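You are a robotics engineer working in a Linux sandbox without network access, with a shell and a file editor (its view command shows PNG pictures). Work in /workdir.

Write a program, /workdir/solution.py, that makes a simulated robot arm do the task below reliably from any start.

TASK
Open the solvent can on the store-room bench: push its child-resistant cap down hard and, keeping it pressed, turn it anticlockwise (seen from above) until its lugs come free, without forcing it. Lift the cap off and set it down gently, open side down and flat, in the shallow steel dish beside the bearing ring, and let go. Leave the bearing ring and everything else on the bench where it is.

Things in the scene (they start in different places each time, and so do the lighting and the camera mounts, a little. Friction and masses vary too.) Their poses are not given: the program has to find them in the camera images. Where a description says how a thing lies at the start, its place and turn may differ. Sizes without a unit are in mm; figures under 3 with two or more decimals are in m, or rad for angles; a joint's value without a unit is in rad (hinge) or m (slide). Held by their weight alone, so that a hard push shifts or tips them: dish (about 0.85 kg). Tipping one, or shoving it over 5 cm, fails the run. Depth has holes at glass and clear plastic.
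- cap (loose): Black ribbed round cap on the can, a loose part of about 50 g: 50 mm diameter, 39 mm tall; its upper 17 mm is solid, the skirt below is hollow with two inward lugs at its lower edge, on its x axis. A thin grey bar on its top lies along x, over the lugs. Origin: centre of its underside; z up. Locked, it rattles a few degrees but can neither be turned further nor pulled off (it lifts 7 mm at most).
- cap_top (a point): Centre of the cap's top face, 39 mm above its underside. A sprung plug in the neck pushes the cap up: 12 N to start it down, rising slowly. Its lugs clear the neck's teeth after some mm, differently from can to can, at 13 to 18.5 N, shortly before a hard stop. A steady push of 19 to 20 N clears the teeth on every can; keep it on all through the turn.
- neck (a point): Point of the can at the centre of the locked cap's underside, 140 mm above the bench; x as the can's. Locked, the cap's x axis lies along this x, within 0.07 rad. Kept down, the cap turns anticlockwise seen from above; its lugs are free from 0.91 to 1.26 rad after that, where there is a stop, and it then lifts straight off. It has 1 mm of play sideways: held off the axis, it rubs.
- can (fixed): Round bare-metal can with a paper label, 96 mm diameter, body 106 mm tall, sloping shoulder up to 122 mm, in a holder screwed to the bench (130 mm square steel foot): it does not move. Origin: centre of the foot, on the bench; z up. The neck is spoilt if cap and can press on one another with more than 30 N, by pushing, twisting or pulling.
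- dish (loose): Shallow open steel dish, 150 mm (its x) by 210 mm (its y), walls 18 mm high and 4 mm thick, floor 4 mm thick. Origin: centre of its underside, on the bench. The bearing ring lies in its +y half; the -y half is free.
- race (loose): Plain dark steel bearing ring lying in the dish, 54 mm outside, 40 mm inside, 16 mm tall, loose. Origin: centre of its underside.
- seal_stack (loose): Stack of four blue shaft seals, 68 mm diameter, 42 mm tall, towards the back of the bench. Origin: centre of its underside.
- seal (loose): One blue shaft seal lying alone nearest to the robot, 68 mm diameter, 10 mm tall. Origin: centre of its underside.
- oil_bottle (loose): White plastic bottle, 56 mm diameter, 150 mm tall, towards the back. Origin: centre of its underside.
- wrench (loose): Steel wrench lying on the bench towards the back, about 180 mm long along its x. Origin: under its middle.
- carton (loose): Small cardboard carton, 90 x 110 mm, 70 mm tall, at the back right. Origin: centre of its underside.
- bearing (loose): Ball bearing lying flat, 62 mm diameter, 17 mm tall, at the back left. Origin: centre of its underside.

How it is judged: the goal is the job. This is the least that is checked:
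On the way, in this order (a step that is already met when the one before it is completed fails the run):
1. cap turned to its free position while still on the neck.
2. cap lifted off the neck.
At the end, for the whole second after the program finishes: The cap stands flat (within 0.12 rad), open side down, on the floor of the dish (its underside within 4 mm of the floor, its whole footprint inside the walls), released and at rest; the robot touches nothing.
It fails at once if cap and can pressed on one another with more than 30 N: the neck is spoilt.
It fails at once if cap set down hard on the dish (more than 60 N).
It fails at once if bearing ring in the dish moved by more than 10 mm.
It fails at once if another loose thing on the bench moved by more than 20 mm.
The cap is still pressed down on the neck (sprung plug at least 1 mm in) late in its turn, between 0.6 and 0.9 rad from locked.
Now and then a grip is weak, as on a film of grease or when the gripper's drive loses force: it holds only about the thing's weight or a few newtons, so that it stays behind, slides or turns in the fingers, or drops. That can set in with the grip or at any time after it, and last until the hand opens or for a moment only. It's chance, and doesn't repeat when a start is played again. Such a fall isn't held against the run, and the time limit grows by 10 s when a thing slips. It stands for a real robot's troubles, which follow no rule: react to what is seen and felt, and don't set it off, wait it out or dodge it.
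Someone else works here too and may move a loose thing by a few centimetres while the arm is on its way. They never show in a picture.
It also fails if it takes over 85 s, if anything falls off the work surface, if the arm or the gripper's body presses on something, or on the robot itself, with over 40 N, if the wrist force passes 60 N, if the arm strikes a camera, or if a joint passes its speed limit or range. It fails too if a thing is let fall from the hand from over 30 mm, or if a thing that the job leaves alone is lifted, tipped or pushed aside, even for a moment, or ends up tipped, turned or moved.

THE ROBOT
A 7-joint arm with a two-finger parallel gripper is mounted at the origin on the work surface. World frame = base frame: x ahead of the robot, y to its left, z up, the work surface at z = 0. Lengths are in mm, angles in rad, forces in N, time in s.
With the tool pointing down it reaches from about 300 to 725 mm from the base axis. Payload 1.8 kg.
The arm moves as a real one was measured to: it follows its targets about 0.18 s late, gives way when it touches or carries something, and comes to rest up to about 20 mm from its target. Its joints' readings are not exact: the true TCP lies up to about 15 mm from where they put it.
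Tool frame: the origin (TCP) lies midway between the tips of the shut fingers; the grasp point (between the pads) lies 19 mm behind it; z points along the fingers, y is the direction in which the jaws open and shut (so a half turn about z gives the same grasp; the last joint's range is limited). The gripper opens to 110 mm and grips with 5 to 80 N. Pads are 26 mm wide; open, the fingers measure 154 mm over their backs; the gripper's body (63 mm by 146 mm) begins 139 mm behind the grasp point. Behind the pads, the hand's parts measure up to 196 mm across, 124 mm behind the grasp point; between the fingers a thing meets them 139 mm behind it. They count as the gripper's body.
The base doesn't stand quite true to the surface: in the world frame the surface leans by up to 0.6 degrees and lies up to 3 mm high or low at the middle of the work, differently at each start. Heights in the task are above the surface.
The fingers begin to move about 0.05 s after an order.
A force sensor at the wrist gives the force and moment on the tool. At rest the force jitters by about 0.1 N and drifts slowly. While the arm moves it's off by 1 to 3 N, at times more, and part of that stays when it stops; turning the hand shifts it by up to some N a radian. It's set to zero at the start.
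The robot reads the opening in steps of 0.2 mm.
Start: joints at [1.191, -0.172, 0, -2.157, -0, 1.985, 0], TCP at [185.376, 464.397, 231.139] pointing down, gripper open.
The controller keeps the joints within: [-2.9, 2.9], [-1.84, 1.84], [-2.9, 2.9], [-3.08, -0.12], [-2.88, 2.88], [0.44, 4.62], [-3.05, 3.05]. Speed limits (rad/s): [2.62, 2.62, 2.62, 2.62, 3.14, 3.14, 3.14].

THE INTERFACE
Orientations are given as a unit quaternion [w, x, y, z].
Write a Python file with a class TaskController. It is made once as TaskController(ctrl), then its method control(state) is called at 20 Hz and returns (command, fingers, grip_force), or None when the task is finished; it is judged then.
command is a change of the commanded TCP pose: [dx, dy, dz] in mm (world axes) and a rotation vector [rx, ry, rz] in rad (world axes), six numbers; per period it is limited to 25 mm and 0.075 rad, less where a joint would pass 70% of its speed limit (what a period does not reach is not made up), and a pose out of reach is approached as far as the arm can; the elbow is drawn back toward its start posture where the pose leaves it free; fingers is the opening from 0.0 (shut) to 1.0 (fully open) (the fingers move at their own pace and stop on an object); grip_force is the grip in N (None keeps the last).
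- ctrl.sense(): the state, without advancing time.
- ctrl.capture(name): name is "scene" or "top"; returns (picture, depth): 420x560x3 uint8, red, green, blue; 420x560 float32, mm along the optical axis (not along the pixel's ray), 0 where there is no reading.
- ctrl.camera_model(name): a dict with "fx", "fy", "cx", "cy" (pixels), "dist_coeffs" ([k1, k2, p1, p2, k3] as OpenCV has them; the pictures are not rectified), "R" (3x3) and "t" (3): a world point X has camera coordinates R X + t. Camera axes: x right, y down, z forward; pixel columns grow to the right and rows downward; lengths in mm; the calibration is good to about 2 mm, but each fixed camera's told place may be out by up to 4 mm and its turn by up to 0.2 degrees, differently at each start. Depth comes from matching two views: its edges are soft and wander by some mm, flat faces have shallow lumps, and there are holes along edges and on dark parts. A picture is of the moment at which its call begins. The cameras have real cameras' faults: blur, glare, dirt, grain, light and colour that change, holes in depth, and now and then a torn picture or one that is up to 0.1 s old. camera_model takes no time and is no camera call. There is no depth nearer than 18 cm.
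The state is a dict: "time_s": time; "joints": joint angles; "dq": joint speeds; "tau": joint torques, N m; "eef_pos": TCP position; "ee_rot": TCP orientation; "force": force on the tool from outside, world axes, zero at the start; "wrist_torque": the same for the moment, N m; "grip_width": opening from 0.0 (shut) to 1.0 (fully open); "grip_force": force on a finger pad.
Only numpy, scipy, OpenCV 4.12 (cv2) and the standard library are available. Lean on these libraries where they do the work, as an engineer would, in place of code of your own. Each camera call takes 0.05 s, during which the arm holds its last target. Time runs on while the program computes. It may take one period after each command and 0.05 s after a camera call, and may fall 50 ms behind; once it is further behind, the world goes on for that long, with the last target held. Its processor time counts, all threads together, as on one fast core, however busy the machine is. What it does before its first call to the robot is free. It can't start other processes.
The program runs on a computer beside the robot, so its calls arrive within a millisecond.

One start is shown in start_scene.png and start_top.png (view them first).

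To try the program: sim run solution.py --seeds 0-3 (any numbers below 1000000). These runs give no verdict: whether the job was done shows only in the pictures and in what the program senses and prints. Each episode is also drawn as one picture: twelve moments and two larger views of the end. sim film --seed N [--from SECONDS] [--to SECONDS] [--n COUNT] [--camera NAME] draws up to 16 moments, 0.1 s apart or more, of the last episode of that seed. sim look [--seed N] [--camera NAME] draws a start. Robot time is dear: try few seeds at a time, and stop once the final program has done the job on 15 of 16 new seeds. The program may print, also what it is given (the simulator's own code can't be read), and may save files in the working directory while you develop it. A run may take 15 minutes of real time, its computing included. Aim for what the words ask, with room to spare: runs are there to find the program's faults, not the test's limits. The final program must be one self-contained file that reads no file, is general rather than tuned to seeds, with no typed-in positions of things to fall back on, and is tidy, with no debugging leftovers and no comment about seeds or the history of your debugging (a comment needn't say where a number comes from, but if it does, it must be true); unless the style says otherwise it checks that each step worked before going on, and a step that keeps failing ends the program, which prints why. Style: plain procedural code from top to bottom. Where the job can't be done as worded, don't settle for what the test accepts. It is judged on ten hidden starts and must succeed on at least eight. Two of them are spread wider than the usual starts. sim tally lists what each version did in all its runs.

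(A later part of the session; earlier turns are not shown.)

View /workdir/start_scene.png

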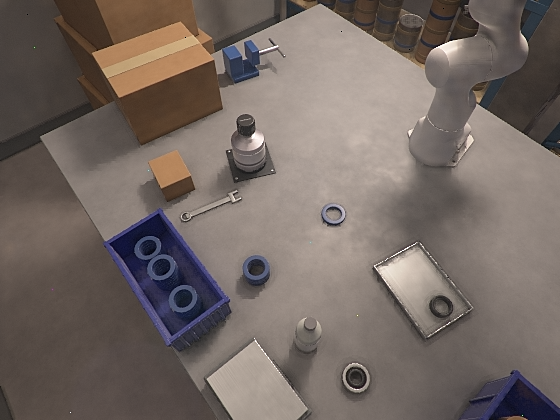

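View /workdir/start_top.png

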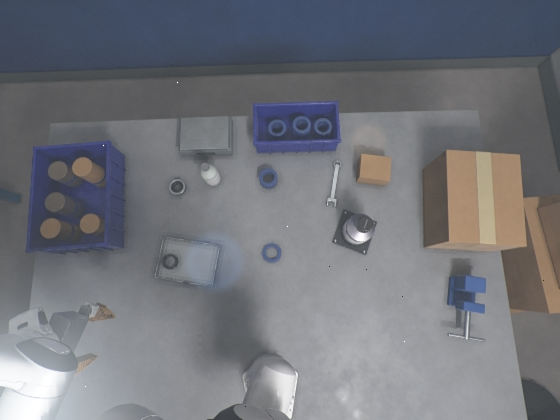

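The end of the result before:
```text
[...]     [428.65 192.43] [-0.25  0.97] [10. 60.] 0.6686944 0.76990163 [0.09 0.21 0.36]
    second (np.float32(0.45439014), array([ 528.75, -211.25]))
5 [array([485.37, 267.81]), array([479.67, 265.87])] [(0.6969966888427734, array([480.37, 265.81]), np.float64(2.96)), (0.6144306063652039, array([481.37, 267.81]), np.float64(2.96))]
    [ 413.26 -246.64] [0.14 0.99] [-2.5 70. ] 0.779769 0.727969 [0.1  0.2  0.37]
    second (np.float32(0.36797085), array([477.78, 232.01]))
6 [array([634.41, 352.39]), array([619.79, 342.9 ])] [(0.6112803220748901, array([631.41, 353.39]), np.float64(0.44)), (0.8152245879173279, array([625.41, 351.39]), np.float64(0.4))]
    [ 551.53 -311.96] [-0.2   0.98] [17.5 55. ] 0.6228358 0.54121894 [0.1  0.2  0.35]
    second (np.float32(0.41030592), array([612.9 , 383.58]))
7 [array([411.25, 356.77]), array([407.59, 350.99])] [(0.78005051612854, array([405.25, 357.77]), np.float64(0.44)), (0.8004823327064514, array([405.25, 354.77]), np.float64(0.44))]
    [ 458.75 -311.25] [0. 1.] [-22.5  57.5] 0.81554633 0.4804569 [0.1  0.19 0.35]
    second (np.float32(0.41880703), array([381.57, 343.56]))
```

```bash
cd /workdir; cat > e_tail.py <<'E'
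import pickle
LOG=[]
def rot(st): return Rotation.from_quat(np.roll(st['ee_rot'],-1))
def down(yaw): return Rotation.from_euler('xz',[np.pi,yaw])
def step(r,pos=None,R=None):
    pos=r.pos if pos is None else pos; R=r.R if R is None else R
    cmd=np.r_[pos-r.pos,(R*r.R.inv()).as_rotvec()]; r.pos=pos.copy(); r.R=R
    r.st=yield (cmd,r.open/110,r.grip)
    s=r.st
    LOG.append((r.tag,np.r_[s['time_s'],r.pos,s['eef_pos']-r.pos,(rot(s)*r.R.inv()).as_rotvec()*1000,s['force'],s['wrist_torque']*100,s['grip_width']*110,s['grip_force']]))
def wait(r,t):
    for _ in range(round(t*20)): yield from step(r)
def move(r,pos,R=None,v=250):
    R=r.R if R is None else R; p0=r.pos.copy(); R0=r.R; w=(R*R0.inv()).as_rotvec()
    n=int(max(np.linalg.norm(pos-p0)/v,np.linalg.norm(w)/0.8,0.5)*20)
    for i in range(1,n+1):
        s=(1-np.cos(np.pi*i/n))/2
        yield from step(r,p0+s*(pos-p0),Rotation.from_rotvec(s*w)*R0)
def job(r):
    cap=find_cap_on_can(look(r)); yaw=np.arctan2(cap.xy[1],cap.xy[0])
    r.open=0; r.tag='go'
    yield from move(r,np.r_[cap.xy,240],down(yaw)); yield from wait(r,1.5)
    r.tag='x'
    for i in range(30): yield from step(r,r.pos+[.3,0,0])
    for i in range(30): yield from step(r,r.pos-[.3,0,0])
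    r.tag='y'
    for i in range(30): yield from step(r,r.pos+[0,.3,0])
    for i in range(30): yield from step(r,r.pos-[0,.3,0])
    r.tag='touch'; f0=r.st['force'][2]
    while r.st['force'][2]-f0<5 and r.pos[2]>150: yield from step(r,r.pos-[0,0,.7])
    z=r.st['eef_pos'][2]
    yield from wait(r,.6); r.tag='push'
    while r.st['force'][2]-f0<20 and r.pos[2]>130: yield from step(r,r.pos-[0,0,.25])
    yield from wait(r,1); r.tag='up'
    yield from move(r,np.r_[r.pos[:2],z+15],v=40); r.open=110; yield from wait(r,1.5)
    yield from move(r,np.r_[r.pos[:2],z-26],v=50); yield from wait(r,1); r.tag='close'; r.grip=5
    while r.open>40:
        r.open-=1; yield from step(r)
    yield from wait(r,1)
class TaskController:
    def __init__(s,ctrl):
        s.r=SimpleNamespace(ctrl=ctrl,cameras=[load_camera(ctrl,n) for n in('scene','top')],open=110,grip=20); s.g=None
    def control(s,st):
        try:
            if s.g is None:
                s.r.st=st; s.r.pos=st['eef_pos'].copy(); s.r.R=rot(st); s.g=job(s.r); return next(s.g)
            return s.g.send(st)
        except StopIteration:
            pickle.dump(LOG,open('data/log.pkl','wb'))
E
cat p_head.py p_vis.py e_tail.py > exp.py; sim run exp.py --seeds 0
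cat > sh.py <<'E'
import pickle,sys
L=pickle.load(open(sys.argv[1],'rb')); a,b,k=float(sys.argv[2]),float(sys.argv[3]),int(sys.argv[4])
f=lambda v:' '.join('%6.1f'%x for x in v)
for tag,v in [l for l in L if a<=l[1][0]<=b][::k]: print('%-7s%5.2f'%(tag[:7],v[0]),*[f(v[i:i+3])+' |' for i in range(1,len(v),3)])
E
python3 sh.py data/log.pkl 0 99 4
```

```text
seed 0: ran (31.55 s, 0.15 s of it while the program computed)
  peaks (forces smoothed over 0.04 s; joint_speed as a share of its limit): {'wrist_N': 21.45, 'joint_speed': 0.19}
seed 0 drawn, picture: /workdir/pics/film_9_0.png
1 run
go      0.50  186.2  463.0  229.7 |   -1.0    1.0   -0.1 |   -0.0    0.0    2.9 |   -0.0   -0.0    0.0 |   -0.2   -0.1   -0.1 |  110.0    0.0 |
go      0.70  208.8  440.7  230.8 |  -21.7   22.2   -1.5 |   -0.5    1.1   64.5 |   -1.8    0.6    0.3 |    8.5   16.2    0.6 |   44.3    0.0 |
go      0.90  255.3  395.0  233.1 |  -43.8   51.1   -6.6 |   -4.0    9.5  139.5 |   -2.2    0.8   -0.5 |   20.5   17.0   -0.9 |    1.0    0.0 |
go      1.10  312.1  339.3  235.9 |  -45.8   61.9   -8.1 |   -0.8   11.2  169.4 |   -0.0    0.7   -0.5 |    9.9   -0.7   -1.2 |    0.5    0.0 |
go      1.30  362.6  289.6  238.4 |  -34.7   52.0   -5.8 |    8.0    5.0  153.6 |   -0.7   -0.7   -0.2 |   -7.2  -10.6    0.1 |    0.5    0.0 |
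go      1.50  392.1  260.6  239.8 |  -18.0   28.6   -5.0 |   14.3    3.4   99.6 |    1.8   -0.2    0.2 |  -17.7  -18.0   -0.2 |    0.5    0.0 |
go      1.70  396.1  256.7  240.0 |   -1.5    3.7   -5.9 |   17.0    6.2   33.9 |    1.3   -1.6   -0.2 |  -24.5  -15.5   -1.0 |    0.5    0.0 |
go      1.90  396.1  256.7  240.0 |    0.0    1.5   -5.8 |   16.4    5.6   19.5 |    0.6   -0.1   -0.1 |   -5.7   -1.9   -0.6 |    0.5    0.0 |
go      2.10  396.1  256.7  240.0 |   -1.2    3.5   -5.3 |   13.5    2.6   20.2 |    0.1    0.1    0.1 |   -0.5    0.0    0.2 |    0.5    0.0 |
go      2.30  396.1  256.7  240.0 |   -0.5    2.5   -4.9 |   10.8   -0.2   18.5 |    0.1    0.2    0.0 |   -3.7   -0.2    0.8 |    0.5    0.0 |
go      2.50  396.1  256.7  240.0 |    0.3    1.5   -4.5 |    8.3   -2.8   16.5 |    0.1   -0.1    0.0 |   -3.0    0.2   -0.2 |    0.5    0.0 |
go      2.70  396.1  256.7  240.0 |    0.8    0.9   -4.2 |    5.8   -5.3   15.6 |    0.3    0.2   -0.2 |   -2.5    0.4   -0.3 |    0.5    0.0 |
go      2.90  396.1  256.7  240.0 |    1.3    0.3   -3.9 |    3.4   -7.5   14.7 |    0.5   -0.2   -0.0 |    0.1    1.3   -0.3 |    0.5    0.0 |
go      3.10  396.1  256.7  240.0 |    1.7   -0.3   -3.6 |    1.2   -9.6   13.7 |    0.5    0.2   -0.0 |   -1.3    0.0    0.6 |    0.5    0.0 |
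x       3.30  397.3  256.7  240.0 |    1.0   -0.9   -3.4 |   -0.8  -11.4   12.7 |    0.3   -0.1   -0.2 |   -0.4    2.0   -0.9 |    0.5    0.0 |
x       3.50  398.5  256.7  240.0 |    0.4   -1.8   -3.2 |   -2.5  -13.0   10.8 |    0.3    0.2   -0.1 |    0.3    2.8   -0.7 |    0.5    0.0 |
x       3.70  399.7  256.7  240.0 |   -0.4   -2.5   -3.1 |   -3.1  -13.7    8.1 |    0.2    0.0   -0.0 |   -0.8    3.1   -0.5 |    0.5    0.0 |
x       3.90  400.9  256.7  240.0 |   -1.3   -3.0   -2.9 |   -3.2  -14.0    5.5 |    0.3   -0.2   -0.3 |   -0.1    3.1   -0.6 |    0.5    0.0 |
x       4.10  402.1  256.7  240.0 |   -2.2   -3.5   -3.0 |   -3.6  -14.0    2.9 |    0.2   -0.1    0.0 |   -0.2    2.6    0.9 |    0.5    0.0 |
x       4.30  403.3  256.7  240.0 |   -3.2   -4.0   -3.5 |   -4.6  -13.2    0.4 |    0.3   -0.0    0.1 |    0.6    1.6   -0.5 |    0.5    0.0 |
x       4.50  404.5  256.7  240.0 |   -3.6   -4.3   -3.7 |   -5.2  -13.1   -2.1 |    0.4   -0.0   -0.0 |    0.5    2.3   -0.1 |    0.5    0.0 |
x       4.70  404.5  256.7  240.0 |   -2.5   -4.2   -3.7 |   -5.6  -13.4   -4.4 |    0.1   -0.1    0.1 |    0.3    2.2    0.3 |    0.5    0.0 |
x       4.90  403.3  256.7  240.0 |   -1.1   -4.1   -3.8 |   -6.0  -13.3   -5.6 |    0.3   -0.1   -0.1 |   -0.4    3.2   -1.0 |    0.5    0.0 |
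x       5.10  402.1  256.7  240.0 |   -0.3   -3.4   -3.7 |   -6.0  -13.5   -5.3 |    0.1   -0.1   -0.2 |    1.3    2.0   -0.1 |    0.5    0.0 |
x       5.30  400.9  256.7  240.0 |    0.6   -2.9   -3.6 |   -6.1  -13.8   -5.1 |    0.4   -0.1   -0.1 |    0.6    1.4    0.1 |    0.5    0.0 |
x       5.50  399.7  256.7  240.0 |    1.5   -2.4   -3.5 |   -6.2  -13.9   -4.9 |    0.1   -0.2   -0.2 |   -0.5    2.2    0.1 |    0.5    0.0 |
x       5.70  398.5  256.7  240.0 |    2.4   -1.9   -3.5 |   -6.2  -14.1   -4.7 |    0.2   -0.1    0.1 |    0.6    0.6   -1.4 |    0.5    0.0 |
x       5.90  397.3  256.7  240.0 |    3.2   -1.4   -3.4 |   -6.3  -14.1   -4.4 |    0.4   -0.2    0.2 |    0.1    2.5    0.0 |    0.5    0.0 |
x       6.10  396.1  256.7  240.0 |    4.1   -0.8   -3.4 |   -6.3  -14.2   -4.1 |    0.4    0.2    0.1 |    0.6    1.1   -0.9 |    0.5    0.0 |
y       6.30  396.1  257.9  240.0 |    3.7   -1.5   -3.4 |   -6.2  -14.3   -3.6 |    0.2   -0.2    0.0 |    0.8    3.0   -0.1 |    0.5    0.0 |
y       6.50  396.1  259.1  240.0 |    3.2   -1.8   -3.3 |   -6.0  -14.3   -2.6 |    0.3    0.0    0.1 |    0.6    1.2    0.1 |    0.5    0.0 |
y       6.70  396.1  260.3  240.0 |    2.6   -2.2   -3.3 |   -5.8  -14.2   -1.6 |    0.6   -0.0    0.2 |    1.1    1.8   -0.0 |    0.5    0.0 |
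y       6.90  396.1  261.5  240.0 |    2.1   -2.6   -3.3 |   -5.6  -14.1   -0.5 |    0.1   -0.2    0.4 |   -1.0    2.5   -0.3 |    0.5    0.0 |
y       7.10  396.1  262.7  240.0 |    1.6   -2.9   -3.3 |   -5.4  -14.0    0.6 |    0.3    0.1    0.1 |    1.1    2.7    1.0 |    0.5    0.0 |
y       7.30  396.1  263.9  240.0 |    1.0   -3.3   -3.2 |   -5.3  -14.0    1.8 |    0.4   -0.1   -0.1 |    0.7    2.0   -2.0 |    0.5    0.0 |
y       7.50  396.1  265.1  240.0 |    0.5   -3.7   -3.2 |   -5.1  -13.9    3.0 |    0.4   -0.3    0.1 |    0.1    1.7   -0.2 |    0.5    0.0 |
y       7.70  396.1  265.1  240.0 |   -0.0   -2.9   -3.2 |   -4.9  -13.8    4.2 |    0.4   -0.0    0.0 |    1.0    1.2   -1.0 |    0.5    0.0 |
y       7.90  396.1  263.9  240.0 |    0.0   -1.8   -3.2 |   -5.0  -13.9    3.9 |    0.4    0.2    0.1 |    1.4    2.6   -0.3 |    0.5    0.0 |
y       8.10  396.1  262.7  240.0 |    0.6   -1.5   -3.2 |   -5.1  -13.9    1.7 |    0.6    0.2    0.2 |    0.4    1.0   -0.6 |    0.5    0.0 |
y       8.30  396.1  261.5  240.0 |    1.1   -1.1   -3.2 |   -5.1  -13.9   -0.4 |    0.5   -0.1    0.0 |    0.4    2.5    0.8 |    0.5    0.0 |
y       8.50  396.1  260.3  240.0 |    1.6   -0.6   -3.2 |   -5.2  -13.9   -2.2 |    0.4    0.0    0.1 |    1.0    2.5    0.1 |    0.5    0.0 |
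y       8.70  396.1  259.1  240.0 |    2.1   -0.2   -3.2 |   -5.2  -14.0   -4.0 |    0.3   -0.2    0.1 |    0.3    3.5   -0.2 |    0.5    0.0 |
y       8.90  396.1  257.9  240.0 |    2.6    0.3   -3.2 |   -5.3  -14.0   -5.9 |    0.2   -0.1   -0.0 |    0.4    2.1   -2.1 |    0.5    0.0 |
y       9.10  396.1  256.7  240.0 |    3.1    0.7   -3.2 |   -5.3  -14.0   -7.8 |    0.1   -0.0    0.1 |    0.3    2.4   -0.0 |    0.5    0.0 |
touch   9.30  396.1  256.7  237.2 |    3.5    0.0   -0.4 |   -5.4  -14.0   -9.4 |    0.3   -0.2    0.1 |   -0.8    1.9    0.2 |    0.5    0.0 |
touch   9.50  396.1  256.7  234.4 |    3.5   -0.1    2.3 |   -5.8  -13.9   -9.7 |    0.2   -0.1    0.1 |    1.4    1.0   -1.2 |    0.5    0.0 |
touch   9.70  396.1  256.7  231.6 |    2.2   -0.9    3.4 |   -8.0  -11.2   -9.6 |    0.4   -0.1    0.2 |   -0.2    2.5    0.6 |    0.5    0.0 |
touch   9.90  396.1  256.7  228.8 |    0.5   -2.1    3.7 |  -11.1   -7.0   -9.6 |    0.0    0.1   -0.0 |    1.8    0.4   -1.3 |    0.5    0.0 |
touch  10.10  396.1  256.7  226.0 |   -0.9   -3.1    4.0 |  -14.2   -2.9   -9.7 |    0.4   -0.1    0.2 |    3.2    0.2   -0.2 |    0.5    0.0 |
touch  10.30  396.1  256.7  223.2 |   -1.1   -3.4    4.2 |  -15.1   -1.9   -9.7 |    0.4   -0.3    0.3 |    2.3   -0.2    0.3 |    0.5    0.0 |
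touch  10.50  396.1  256.7  220.4 |   -1.1   -3.4    4.1 |  -15.3   -1.9   -9.7 |    0.4   -0.0    0.5 |    2.8   -1.3   -1.2 |    0.5    0.0 |
touch  10.70  396.1  256.7  217.6 |   -1.0   -3.4    4.1 |  -15.5   -2.0   -9.7 |    0.7   -0.2    0.4 |    2.4   -1.2    0.8 |    0.5    0.0 |
touch  10.90  396.1  256.7  214.8 |   -1.0   -3.4    4.1 |  -15.6   -2.1   -9.6 |    0.5   -0.1    0.3 |    3.4   -0.9   -0.5 |    0.5    0.0 |
touch  11.10  396.1  256.7  212.0 |   -1.0   -3.4    4.1 |  -15.6   -2.1   -9.7 |    0.3   -0.5    0.0 |    3.4   -0.4   -0.9 |    0.5    0.0 |
touch  11.30  396.1  256.7  209.2 |   -1.0   -3.4    4.1 |  -15.6   -2.1   -9.7 |    0.1   -0.3    0.3 |    2.2    0.1   -0.1 |    0.5    0.0 |
touch  11.50  396.1  256.7  206.4 |   -1.0   -3.4    4.2 |  -15.6   -2.1   -9.7 |    0.2   -0.1   -0.4 |    2.8    0.2   -0.0 |    0.5    0.0 |
touch  11.70  396.1  256.7  203.6 |   -1.0   -3.4    4.2 |  -15.7   -2.1   -9.8 |    0.2   -0.3    0.1 |    2.9   -0.5   -0.3 |    0.5    0.0 |
touch  11.90  396.1  256.7  200.8 |   -1.0   -3.4    4.2 |  -15.7   -2.1   -9.8 |    0.6   -0.3    0.1 |    3.3   -1.3   -0.8 |    0.5    0.0 |
touch  12.10  396.1  256.7  198.0 |   -1.0   -3.4    4.2 |  -15.7   -2.1   -9.8 |    0.3   -0.2   -0.1 |    2.5   -0.4   -1.4 |    0.5    0.0 |
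touch  12.30  396.1  256.7  195.2 |   -1.0   -3.4    4.2 |  -15.7   -2.2   -9.8 |    0.1    0.1    0.0 |    4.4   -1.0    0.2 |    0.5    0.0 |
touch  12.50  396.1  256.7  192.4 |   -1.0   -3.4    4.2 |  -15.7   -2.2   -9.7 |    0.5    0.2    0.2 |    3.2   -0.5   -0.1 |    0.5    0.0 |
touch  12.70  396.1  256.7  189.6 |   -1.0   -3.3    4.2 |  -15.7   -2.2   -9.7 |    0.4   -0.3    0.1 |    2.8   -0.5    1.2 |    0.5    0.0 |
touch  12.90  396.1  256.7  186.8 |   -1.0   -3.3    4.2 |  -15.7   -2.2   -9.7 |    0.3    0.0    0.2 |    2.6   -1.7   -0.5 |    0.5    0.0 |
touch  13.10  396.1  256.7  184.0 |   -1.0   -3.3    4.2 |  -15.7   -2.2   -9.7 |    0.5    0.2   -0.0 |    3.2   -0.8   -1.2 |    0.5    0.0 |
touch  13.30  396.1  256.7  181.2 |   -0.9   -3.2    6.1 |  -15.4   -2.4   -9.7 |   -0.6   -0.8    3.2 |  -18.6   32.6    0.0 |    0.5    1.5 |
touch  13.50  396.1  256.7  178.4 |   -0.9   -3.2    8.8 |  -15.3   -2.5   -9.8 |   -1.0   -0.9    4.6 |  -26.9   45.1   -0.0 |    0.5    2.3 |
touch  13.70  396.1  256.7  177.7 |   -0.9   -3.1    9.3 |  -15.1   -2.7   -9.8 |   -1.3   -1.2    6.1 |  -34.5   61.3   -0.7 |    0.5    2.9 |
touch  13.90  396.1  256.7  177.7 |   -0.9   -3.1    9.3 |  -15.1   -2.7   -9.9 |   -1.5   -1.3    6.2 |  -33.6   59.6   -0.1 |    0.5    3.0 |
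touch  14.10  396.1  256.7  177.7 |   -0.9   -3.1    9.3 |  -15.1   -2.7   -9.9 |   -1.5   -1.1    6.2 |  -33.6   61.4    0.3 |    0.5    3.0 |
push   14.30  396.1  256.7  177.0 |   -0.9   -3.1   10.1 |  -15.1   -2.7   -9.9 |   -1.4   -1.1    6.2 |  -35.4   60.9    0.6 |    0.5    3.0 |
push   14.50  396.1  256.7  176.0 |   -0.9   -3.1   11.0 |  -15.0   -2.8   -9.9 |   -1.7   -1.2    6.9 |  -41.9   71.2   -0.5 |    0.5    3.4 |
push   14.70  396.1  256.7  175.0 |   -0.9   -3.1   11.9 |  -15.0   -2.9  -10.0 |   -1.8   -1.6    7.8 |  -46.1   78.2    0.4 |    0.5    3.7 |
push   14.90  396.1  256.7  174.0 |   -0.9   -3.1   12.9 |  -14.9   -2.9  -10.0 |   -2.2   -1.7    8.3 |  -50.6   84.6    0.6 |    0.5    4.1 |
push   15.10  396.1  256.7  173.0 |   -0.9   -3.0   13.8 |  -14.8   -3.0  -10.0 |   -2.1   -1.6    9.1 |  -55.0   92.9    1.0 |    0.5    4.4 |
push   15.30  396.1  256.7  172.0 |   -0.9   -3.0   14.8 |  -14.7   -3.1  -10.0 |   -2.5   -1.9    9.7 |  -58.8   99.0    0.7 |    0.5    4.8 |
push   15.50  396.1  256.7  171.0 |   -0.9   -3.0   15.7 |  -14.6   -3.2  -10.1 |   -2.6   -2.2   10.4 |  -64.0  108.4    0.9 |    0.5    5.1 |
push   15.70  396.1  256.7  170.0 |   -0.9   -3.0   16.7 |  -14.6   -3.2  -10.1 |   -3.0   -2.2   11.3 |  -68.3  116.2   -0.2 |    0.5    5.5 |
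push   15.90  396.1  256.7  169.0 |   -0.9   -2.9   17.4 |  -14.4   -3.4  -10.1 |   -2.9   -2.2   11.3 |  -69.3  117.6   -0.1 |    0.5    5.6 |
push   16.10  396.1  256.7  168.0 |   -0.9   -2.9   17.9 |  -14.1   -3.8  -10.1 |   -2.7   -2.1   11.9 |  -70.8  119.8    0.6 |    0.5    5.8 |
push   16.30  396.1  256.7  167.0 |   -0.9   -2.9   18.5 |  -13.8   -4.2  -10.1 |   -3.0   -2.4   11.9 |  -71.4  123.6    0.8 |    0.5    5.9 |
push   16.50  396.1  256.7  166.0 |   -1.0   -2.9   19.0 |  -13.5   -4.6  -10.0 |   -3.1   -2.2   12.2 |  -73.3  125.1    0.8 |    0.5    6.1 |
push   16.70  396.1  256.7  165.0 |   -1.0   -2.9   19.6 |  -13.2   -5.0  -10.0 |   -3.3   -2.2   12.6 |  -75.9  128.3    0.2 |    0.5    6.2 |
push   16.90  396.1  256.7  164.0 |   -1.0   -2.8   20.1 |  -12.9   -5.3  -10.0 |   -3.0   -2.2   13.0 |  -77.7  130.2    1.0 |    0.5    6.4 |
push   17.10  396.1  256.7  163.0 |   -1.0   -2.8   20.6 |  -12.6   -5.7  -10.0 |   -3.1   -2.2   13.4 |  -78.3  132.0    1.9 |    0.5    6.5 |
push   17.30  396.1  256.7  162.0 |   -1.0   -2.8   21.2 |  -12.3   -6.1  -10.0 |   -3.6   -2.6   13.6 |  -78.0  135.1    0.4 |    0.5    6.7 |
push   17.50  396.1  256.7  161.0 |   -1.0   -2.8   21.8 |  -12.0   -6.5  -10.0 |   -3.6   -2.6   13.8 |  -80.7  137.7    2.4 |    0.5    6.8 |
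push   17.70  396.1  256.7  160.0 |   -1.0   -2.8   22.3 |  -11.6   -6.9  -10.0 |   -3.7   -2.6   14.0 |  -82.2  140.8    0.9 |    0.5    7.0 |
push   17.90  396.1  256.7  159.0 |   -1.0   -2.7   22.9 |  -11.3   -7.3  -10.0 |   -3.7   -2.4   14.4 |  -81.7  142.0    0.8 |    0.5    7.1 |
push   18.10  396.1  256.7  158.0 |   -1.0   -2.7   23.4 |  -11.0   -7.7   -9.9 |   -3.6   -2.6   14.7 |  -84.0  147.0   -0.2 |    0.5    7.3 |
push   18.30  396.1  256.7  157.0 |   -1.1   -2.7   23.9 |  -10.7   -8.1   -9.9 |   -3.4   -2.7   15.1 |  -85.0  146.8    0.9 |    0.5    7.4 |
push   18.50  396.1  256.7  156.0 |   -1.1   -2.7   24.5 |  -10.4   -8.5   -9.9 |   -3.8   -2.9   15.4 |  -86.7  149.8    0.9 |    0.5    7.6 |
push   18.70  396.1  256.7  155.0 |   -1.1   -2.7   25.1 |  -10.1   -8.9   -9.9 |   -3.7   -2.8   15.6 |  -87.7  152.4    0.8 |    0.5    7.7 |
push   18.90  396.1  256.7  154.0 |   -1.1   -2.6   25.6 |   -9.8   -9.3   -9.9 |   -3.9   -2.8   15.8 |  -90.8  154.4    1.9 |    0.5    7.9 |
push   19.10  396.1  256.7  153.0 |   -1.1   -2.7   26.3 |   -9.6   -9.5  -10.0 |   -3.9   -2.9   16.6 |  -93.0  162.0    0.8 |    0.5    8.2 |
push   19.30  396.1  256.7  152.0 |   -1.0   -2.7   27.3 |   -9.5   -9.6  -10.0 |   -4.4   -3.1   17.3 |  -98.7  167.6    0.4 |    0.5    8.6 |
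push   19.50  396.1  256.7  151.0 |   -1.0   -2.7   28.2 |   -9.4   -9.8  -10.1 |   -4.6   -3.3   18.1 | -107.7  175.8    1.0 |    0.5    8.9 |
push   19.70  396.1  256.7  150.0 |   -1.0   -2.7   29.2 |   -9.4   -9.8  -10.2 |   -4.6   -3.3   18.5 | -110.6  184.6    2.4 |    0.5    9.3 |
push   19.90  396.1  256.7  149.0 |   -1.0   -2.7   30.1 |   -9.3   -9.9  -10.2 |   -5.1   -3.5   19.4 | -115.4  191.6    1.6 |    0.5    9.7 |
push   20.10  396.1  256.7  148.0 |   -0.9   -2.7   31.1 |   -9.3  -10.0  -10.2 |   -5.2   -3.7   20.2 | -120.7  198.5    1.0 |    0.5   10.0 |
push   20.30  396.1  256.7  148.0 |   -0.9   -2.7   31.0 |   -9.2  -10.0  -10.2 |   -5.2   -3.7   20.7 | -124.3  202.8    1.4 |    0.5   10.2 |
push   20.50  396.1  256.7  148.0 |   -0.9   -2.7   31.0 |   -9.3  -10.0  -10.2 |   -5.0   -3.7   20.5 | -123.5  202.9    1.0 |    0.5   10.2 |
push   20.70  396.1  256.7  148.0 |   -0.9   -2.7   31.0 |   -9.2  -10.0  -10.2 |   -5.2   -3.6   20.5 | -123.7  202.7   -0.0 |    0.5   10.2 |
push   20.90  396.1  256.7  148.0 |   -0.9   -2.7   31.0 |   -9.2  -10.0  -10.2 |   -5.1   -3.7   20.5 | -123.1  200.9    1.6 |    0.5   10.2 |
push   21.10  396.1  256.7  148.0 |   -0.9   -2.7   31.0 |   -9.2  -10.0  -10.2 |   -5.3   -3.6   20.7 | -122.9  202.5    2.0 |    0.5   10.2 |
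up     21.30  396.1  256.7  150.8 |   -0.9   -2.7   28.2 |   -9.2  -10.1  -10.3 |   -5.1   -3.5   20.5 | -124.2  202.5    1.3 |    0.5   10.2 |
up     21.50  396.1  256.7  158.9 |   -0.9   -2.7   20.3 |   -9.1  -10.3  -10.2 |   -5.2   -3.5   18.7 | -117.7  199.7   -0.2 |    0.5    9.3 |
up     21.70  396.1  256.7  170.3 |   -0.8   -2.4    9.5 |   -8.2  -11.4  -10.0 |   -4.9   -3.3   15.6 | -112.6  190.3    0.6 |    0.5    7.8 |
up     21.90  396.1  256.7  182.8 |    0.2   -1.6    1.6 |   -3.9  -17.2  -10.0 |   -3.4   -2.3   11.8 |  -79.1  129.4    1.6 |    0.5    5.8 |
up     22.10  396.1  256.7  193.6 |    0.5   -1.7   -5.9 |   -3.1  -18.5  -10.7 |   -0.5   -0.6    1.8 |  -15.6   25.0   -1.3 |    0.5    0.7 |
up     22.30  396.1  256.7  200.5 |    0.8   -1.6  -11.3 |   -3.5  -18.0  -10.9 |    0.3    0.3   -0.1 |    1.1    3.0   -0.3 |    0.5    0.0 |
up     22.50  396.1  256.7  202.1 |    1.9   -1.0   -8.4 |   -4.0  -17.5  -11.1 |    0.2    0.0    0.4 |   -0.6    2.6   -0.5 |    0.5    0.0 |
up     22.70  396.1  256.7  202.1 |    2.6   -0.6   -6.4 |   -3.7  -18.0  -11.2 |    0.3    0.1    0.1 |    0.2    2.5   -0.2 |   66.2    0.0 |
up     22.90  396.1  256.7  202.1 |    2.5   -0.6   -6.4 |   -3.9  -17.7  -11.2 |    0.4   -0.1    0.0 |    0.0    3.0    0.7 |  109.0    0.0 |
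up     23.10  396.1  256.7  202.1 |    2.5   -0.6   -6.5 |   -4.0  -17.7  -11.2 |    0.3    0.1    0.0 |   -0.0    4.7    0.1 |  110.0    0.0 |
up     23.30  396.1  256.7  202.1 |    2.5   -0.6   -6.5 |   -4.0  -17.7  -11.2 |    0.4    0.1    0.0 |   -0.2    2.6   -2.1 |  110.0    0.0 |
up     23.50  396.1  256.7  202.1 |    2.5   -0.6   -6.4 |   -3.9  -17.7  -11.2 |    0.5   -0.0    0.0 |    1.1    1.7    0.6 |  110.0    0.0 |
up     23.70  396.1  256.7  202.1 |    2.5   -0.6   -6.5 |   -4.0  -17.6  -11.2 |    0.4   -0.1    0.3 |    1.4    3.2    0.2 |  110.0    0.0 |
up     23.90  396.1  256.7  202.1 |    2.5   -0.6   -6.5 |   -3.9  -17.7  -11.2 |    0.4    0.1    0.1 |    0.1    1.8    0.4 |  110.0    0.0 |
up     24.10  396.1  256.7  198.7 |    2.5   -0.6   -3.0 |   -3.9  -17.7  -11.2 |    0.3   -0.1    0.1 |    1.3    2.9   -0.6 |  110.0    0.0 |
up     24.30  396.1  256.7  185.6 |    2.4   -0.7    9.8 |   -4.3  -17.2  -11.2 |    0.5   -0.1    0.4 |    1.8    0.9    0.5 |  110.0    0.0 |
up     24.50  396.1  256.7  170.2 |   -0.2   -2.4   17.4 |  -10.9   -7.4  -11.0 |    0.1   -0.6    0.6 |    1.8    3.7    1.0 |  110.0    0.0 |
up     24.70  396.1  256.7  161.5 |   -0.9   -2.6   10.1 |  -13.6   -3.3  -10.4 |   -0.1    0.0   -0.2 |    5.3   -0.1   -0.7 |  110.0    0.0 |
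up     24.90  396.1  256.7  161.1 |   -1.3   -2.9    0.2 |  -16.2    0.5  -10.2 |    0.2    0.1   -0.4 |    3.2   -0.4    0.8 |  110.0    0.0 |
up     25.10  396.1  256.7  161.1 |   -1.2   -2.9   -0.6 |  -16.3    0.7  -10.3 |    0.2   -0.2    0.3 |    3.9   -2.7   -0.4 |  110.0    0.0 |
up     25.30  396.1  256.7  161.1 |   -1.1   -2.8   -0.6 |  -16.2    0.5  -10.3 |    0.4   -0.1    0.2 |    4.2   -1.5   -0.8 |  110.0    0.0 |
up     25.50  396.1  256.7  161.1 |   -1.1   -2.8   -0.6 |  -16.2    0.5  -10.3 |    0.3    0.1    0.1 |    3.4   -1.2   -0.4 |  110.0    0.0 |
up     25.70  396.1  256.7  161.1 |   -1.1   -2.8   -0.6 |  -16.2    0.5  -10.3 |    0.3   -0.1    0.3 |    3.6   -0.4   -0.3 |  110.0    0.0 |
close  25.90  396.1  256.7  161.1 |   -1.1   -2.8   -0.6 |  -16.2    0.5  -10.3 |    0.3    0.1    0.3 |    3.2   -1.3   -0.6 |  108.5    0.0 |
close  26.10  396.1  256.7  161.1 |   -1.1   -2.8   -0.6 |  -16.2    0.5  -10.3 |    0.2   -0.1    0.3 |    5.2   -0.1    0.4 |  104.5    0.0 |
close  26.30  396.1  256.7  161.1 |   -1.1   -2.8   -0.6 |  -16.2    0.5  -10.4 |    0.4    0.0   -0.0 |    3.6   -0.8   -0.4 |  100.5    0.0 |
close  26.50  396.1  256.7  161.1 |   -1.1   -2.8   -0.6 |  -16.2    0.5  -10.4 |    0.3   -0.0    0.3 |    3.4   -1.3   -1.1 |   96.6    0.0 |
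close  26.70  396.1  256.7  161.1 |   -1.1   -2.8   -0.6 |  -16.2    0.5  -10.3 |    0.4    0.1    0.2 |    2.6   -0.4   -1.2 |   92.6    0.0 |
close  26.90  396.1  256.7  161.1 |   -1.1   -2.8   -0.6 |  -16.2    0.5  -10.4 |    0.2   -0.2    0.2 |    1.7   -1.6    0.3 |   88.6    0.0 |
close  27.10  396.1  256.7  161.1 |   -1.1   -2.8   -0.6 |  -16.2    0.5  -10.3 |    0.3   -0.0    0.2 |    2.1   -0.4   -0.7 |   84.6    0.0 |
close  27.30  396.1  256.7  161.1 |   -1.1   -2.8   -0.6 |  -16.2    0.5  -10.3 |    0.4   -0.1    0.2 |    3.6   -0.7    0.8 |   80.6    0.0 |
close  27.50  396.1  256.7  161.1 |   -1.1   -2.8   -0.6 |  -16.2    0.5  -10.3 |    0.4    0.0    0.1 |    3.4   -0.4   -0.8 |   76.7    0.0 |
close  27.70  396.1  256.7  161.1 |   -1.1   -2.8   -0.6 |  -16.2    0.5  -10.3 |    0.4   -0.2    0.1 |    3.9   -0.5   -0.8 |   72.4    0.0 |
close  27.90  396.1  256.7  161.1 |   -1.1   -2.8   -0.6 |  -16.2    0.5  -10.3 |    0.2   -0.1    0.2 |    3.2   -1.3    0.1 |   68.4    0.0 |
close  28.10  396.1  256.7  161.1 |   -1.0   -3.0   -0.6 |  -16.1    0.5  -10.7 |    0.8   -0.8    0.4 |  -22.9  -11.4   -2.3 |   64.5    0.4 |
close  28.30  396.1  256.7  161.1 |   -0.1   -4.4   -0.6 |  -16.2    0.5  -14.3 |    0.8   -1.2    0.8 |  -43.3  -22.9   -1.8 |   60.5    0.7 |
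close  28.50  396.1  256.7  161.1 |    0.7   -5.7   -0.6 |  -16.2    0.6  -17.4 |    1.1   -2.6    1.3 |  -76.7  -33.0   -1.4 |   56.5    1.2 |
close  28.70  396.1  256.7  161.1 |    1.6   -7.1   -0.6 |  -16.2    0.6  -19.7 |    1.8   -3.3    2.1 | -112.1  -46.5   -3.5 |   52.5    1.7 |
close  28.90  396.1  256.7  161.1 |    2.5   -8.5   -0.6 |  -16.2    0.6  -21.6 |    1.3   -3.7    2.5 | -112.2  -33.0   -1.2 |   48.5    4.8 |
close  29.10  396.1  256.7  161.1 |    2.5   -8.5   -0.6 |  -16.2    0.6  -21.4 |    1.1   -3.5    2.5 | -120.4  -37.9   -3.3 |   48.5    5.0 |
close  29.30  396.1  256.7  161.1 |    2.5   -8.5   -0.6 |  -16.2    0.6  -21.4 |    1.4   -3.4    2.3 | -119.9  -37.0   -2.0 |   48.5    5.0 |
close  29.50  396.1  256.7  161.1 |    2.5   -8.5   -0.6 |  -16.2    0.6  -21.4 |    1.3   -3.2    2.6 | -120.2  -36.2   -3.0 |   48.5    5.0 |
close  29.70  396.1  256.7  161.1 |    2.5   -8.5   -0.6 |  -16.2    0.6  -21.4 |    1.3   -3.5    2.3 | -119.1  -38.1   -0.7 |   48.5    5.0 |
close  29.90  396.1  256.7  161.1 |    2.5   -8.5   -0.6 |  -16.2    0.6  -21.4 |    1.2   -3.4    2.4 | -119.3  -38.3   -2.6 |   48.5    5.0 |
close  30.10  396.1  256.7  161.1 |    2.5   -8.5   -0.6 |  -16.2    0.6  -21.4 |    1.4   -3.5    2.6 | -119.4  -38.4   -3.0 |   48.5    5.0 |
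```

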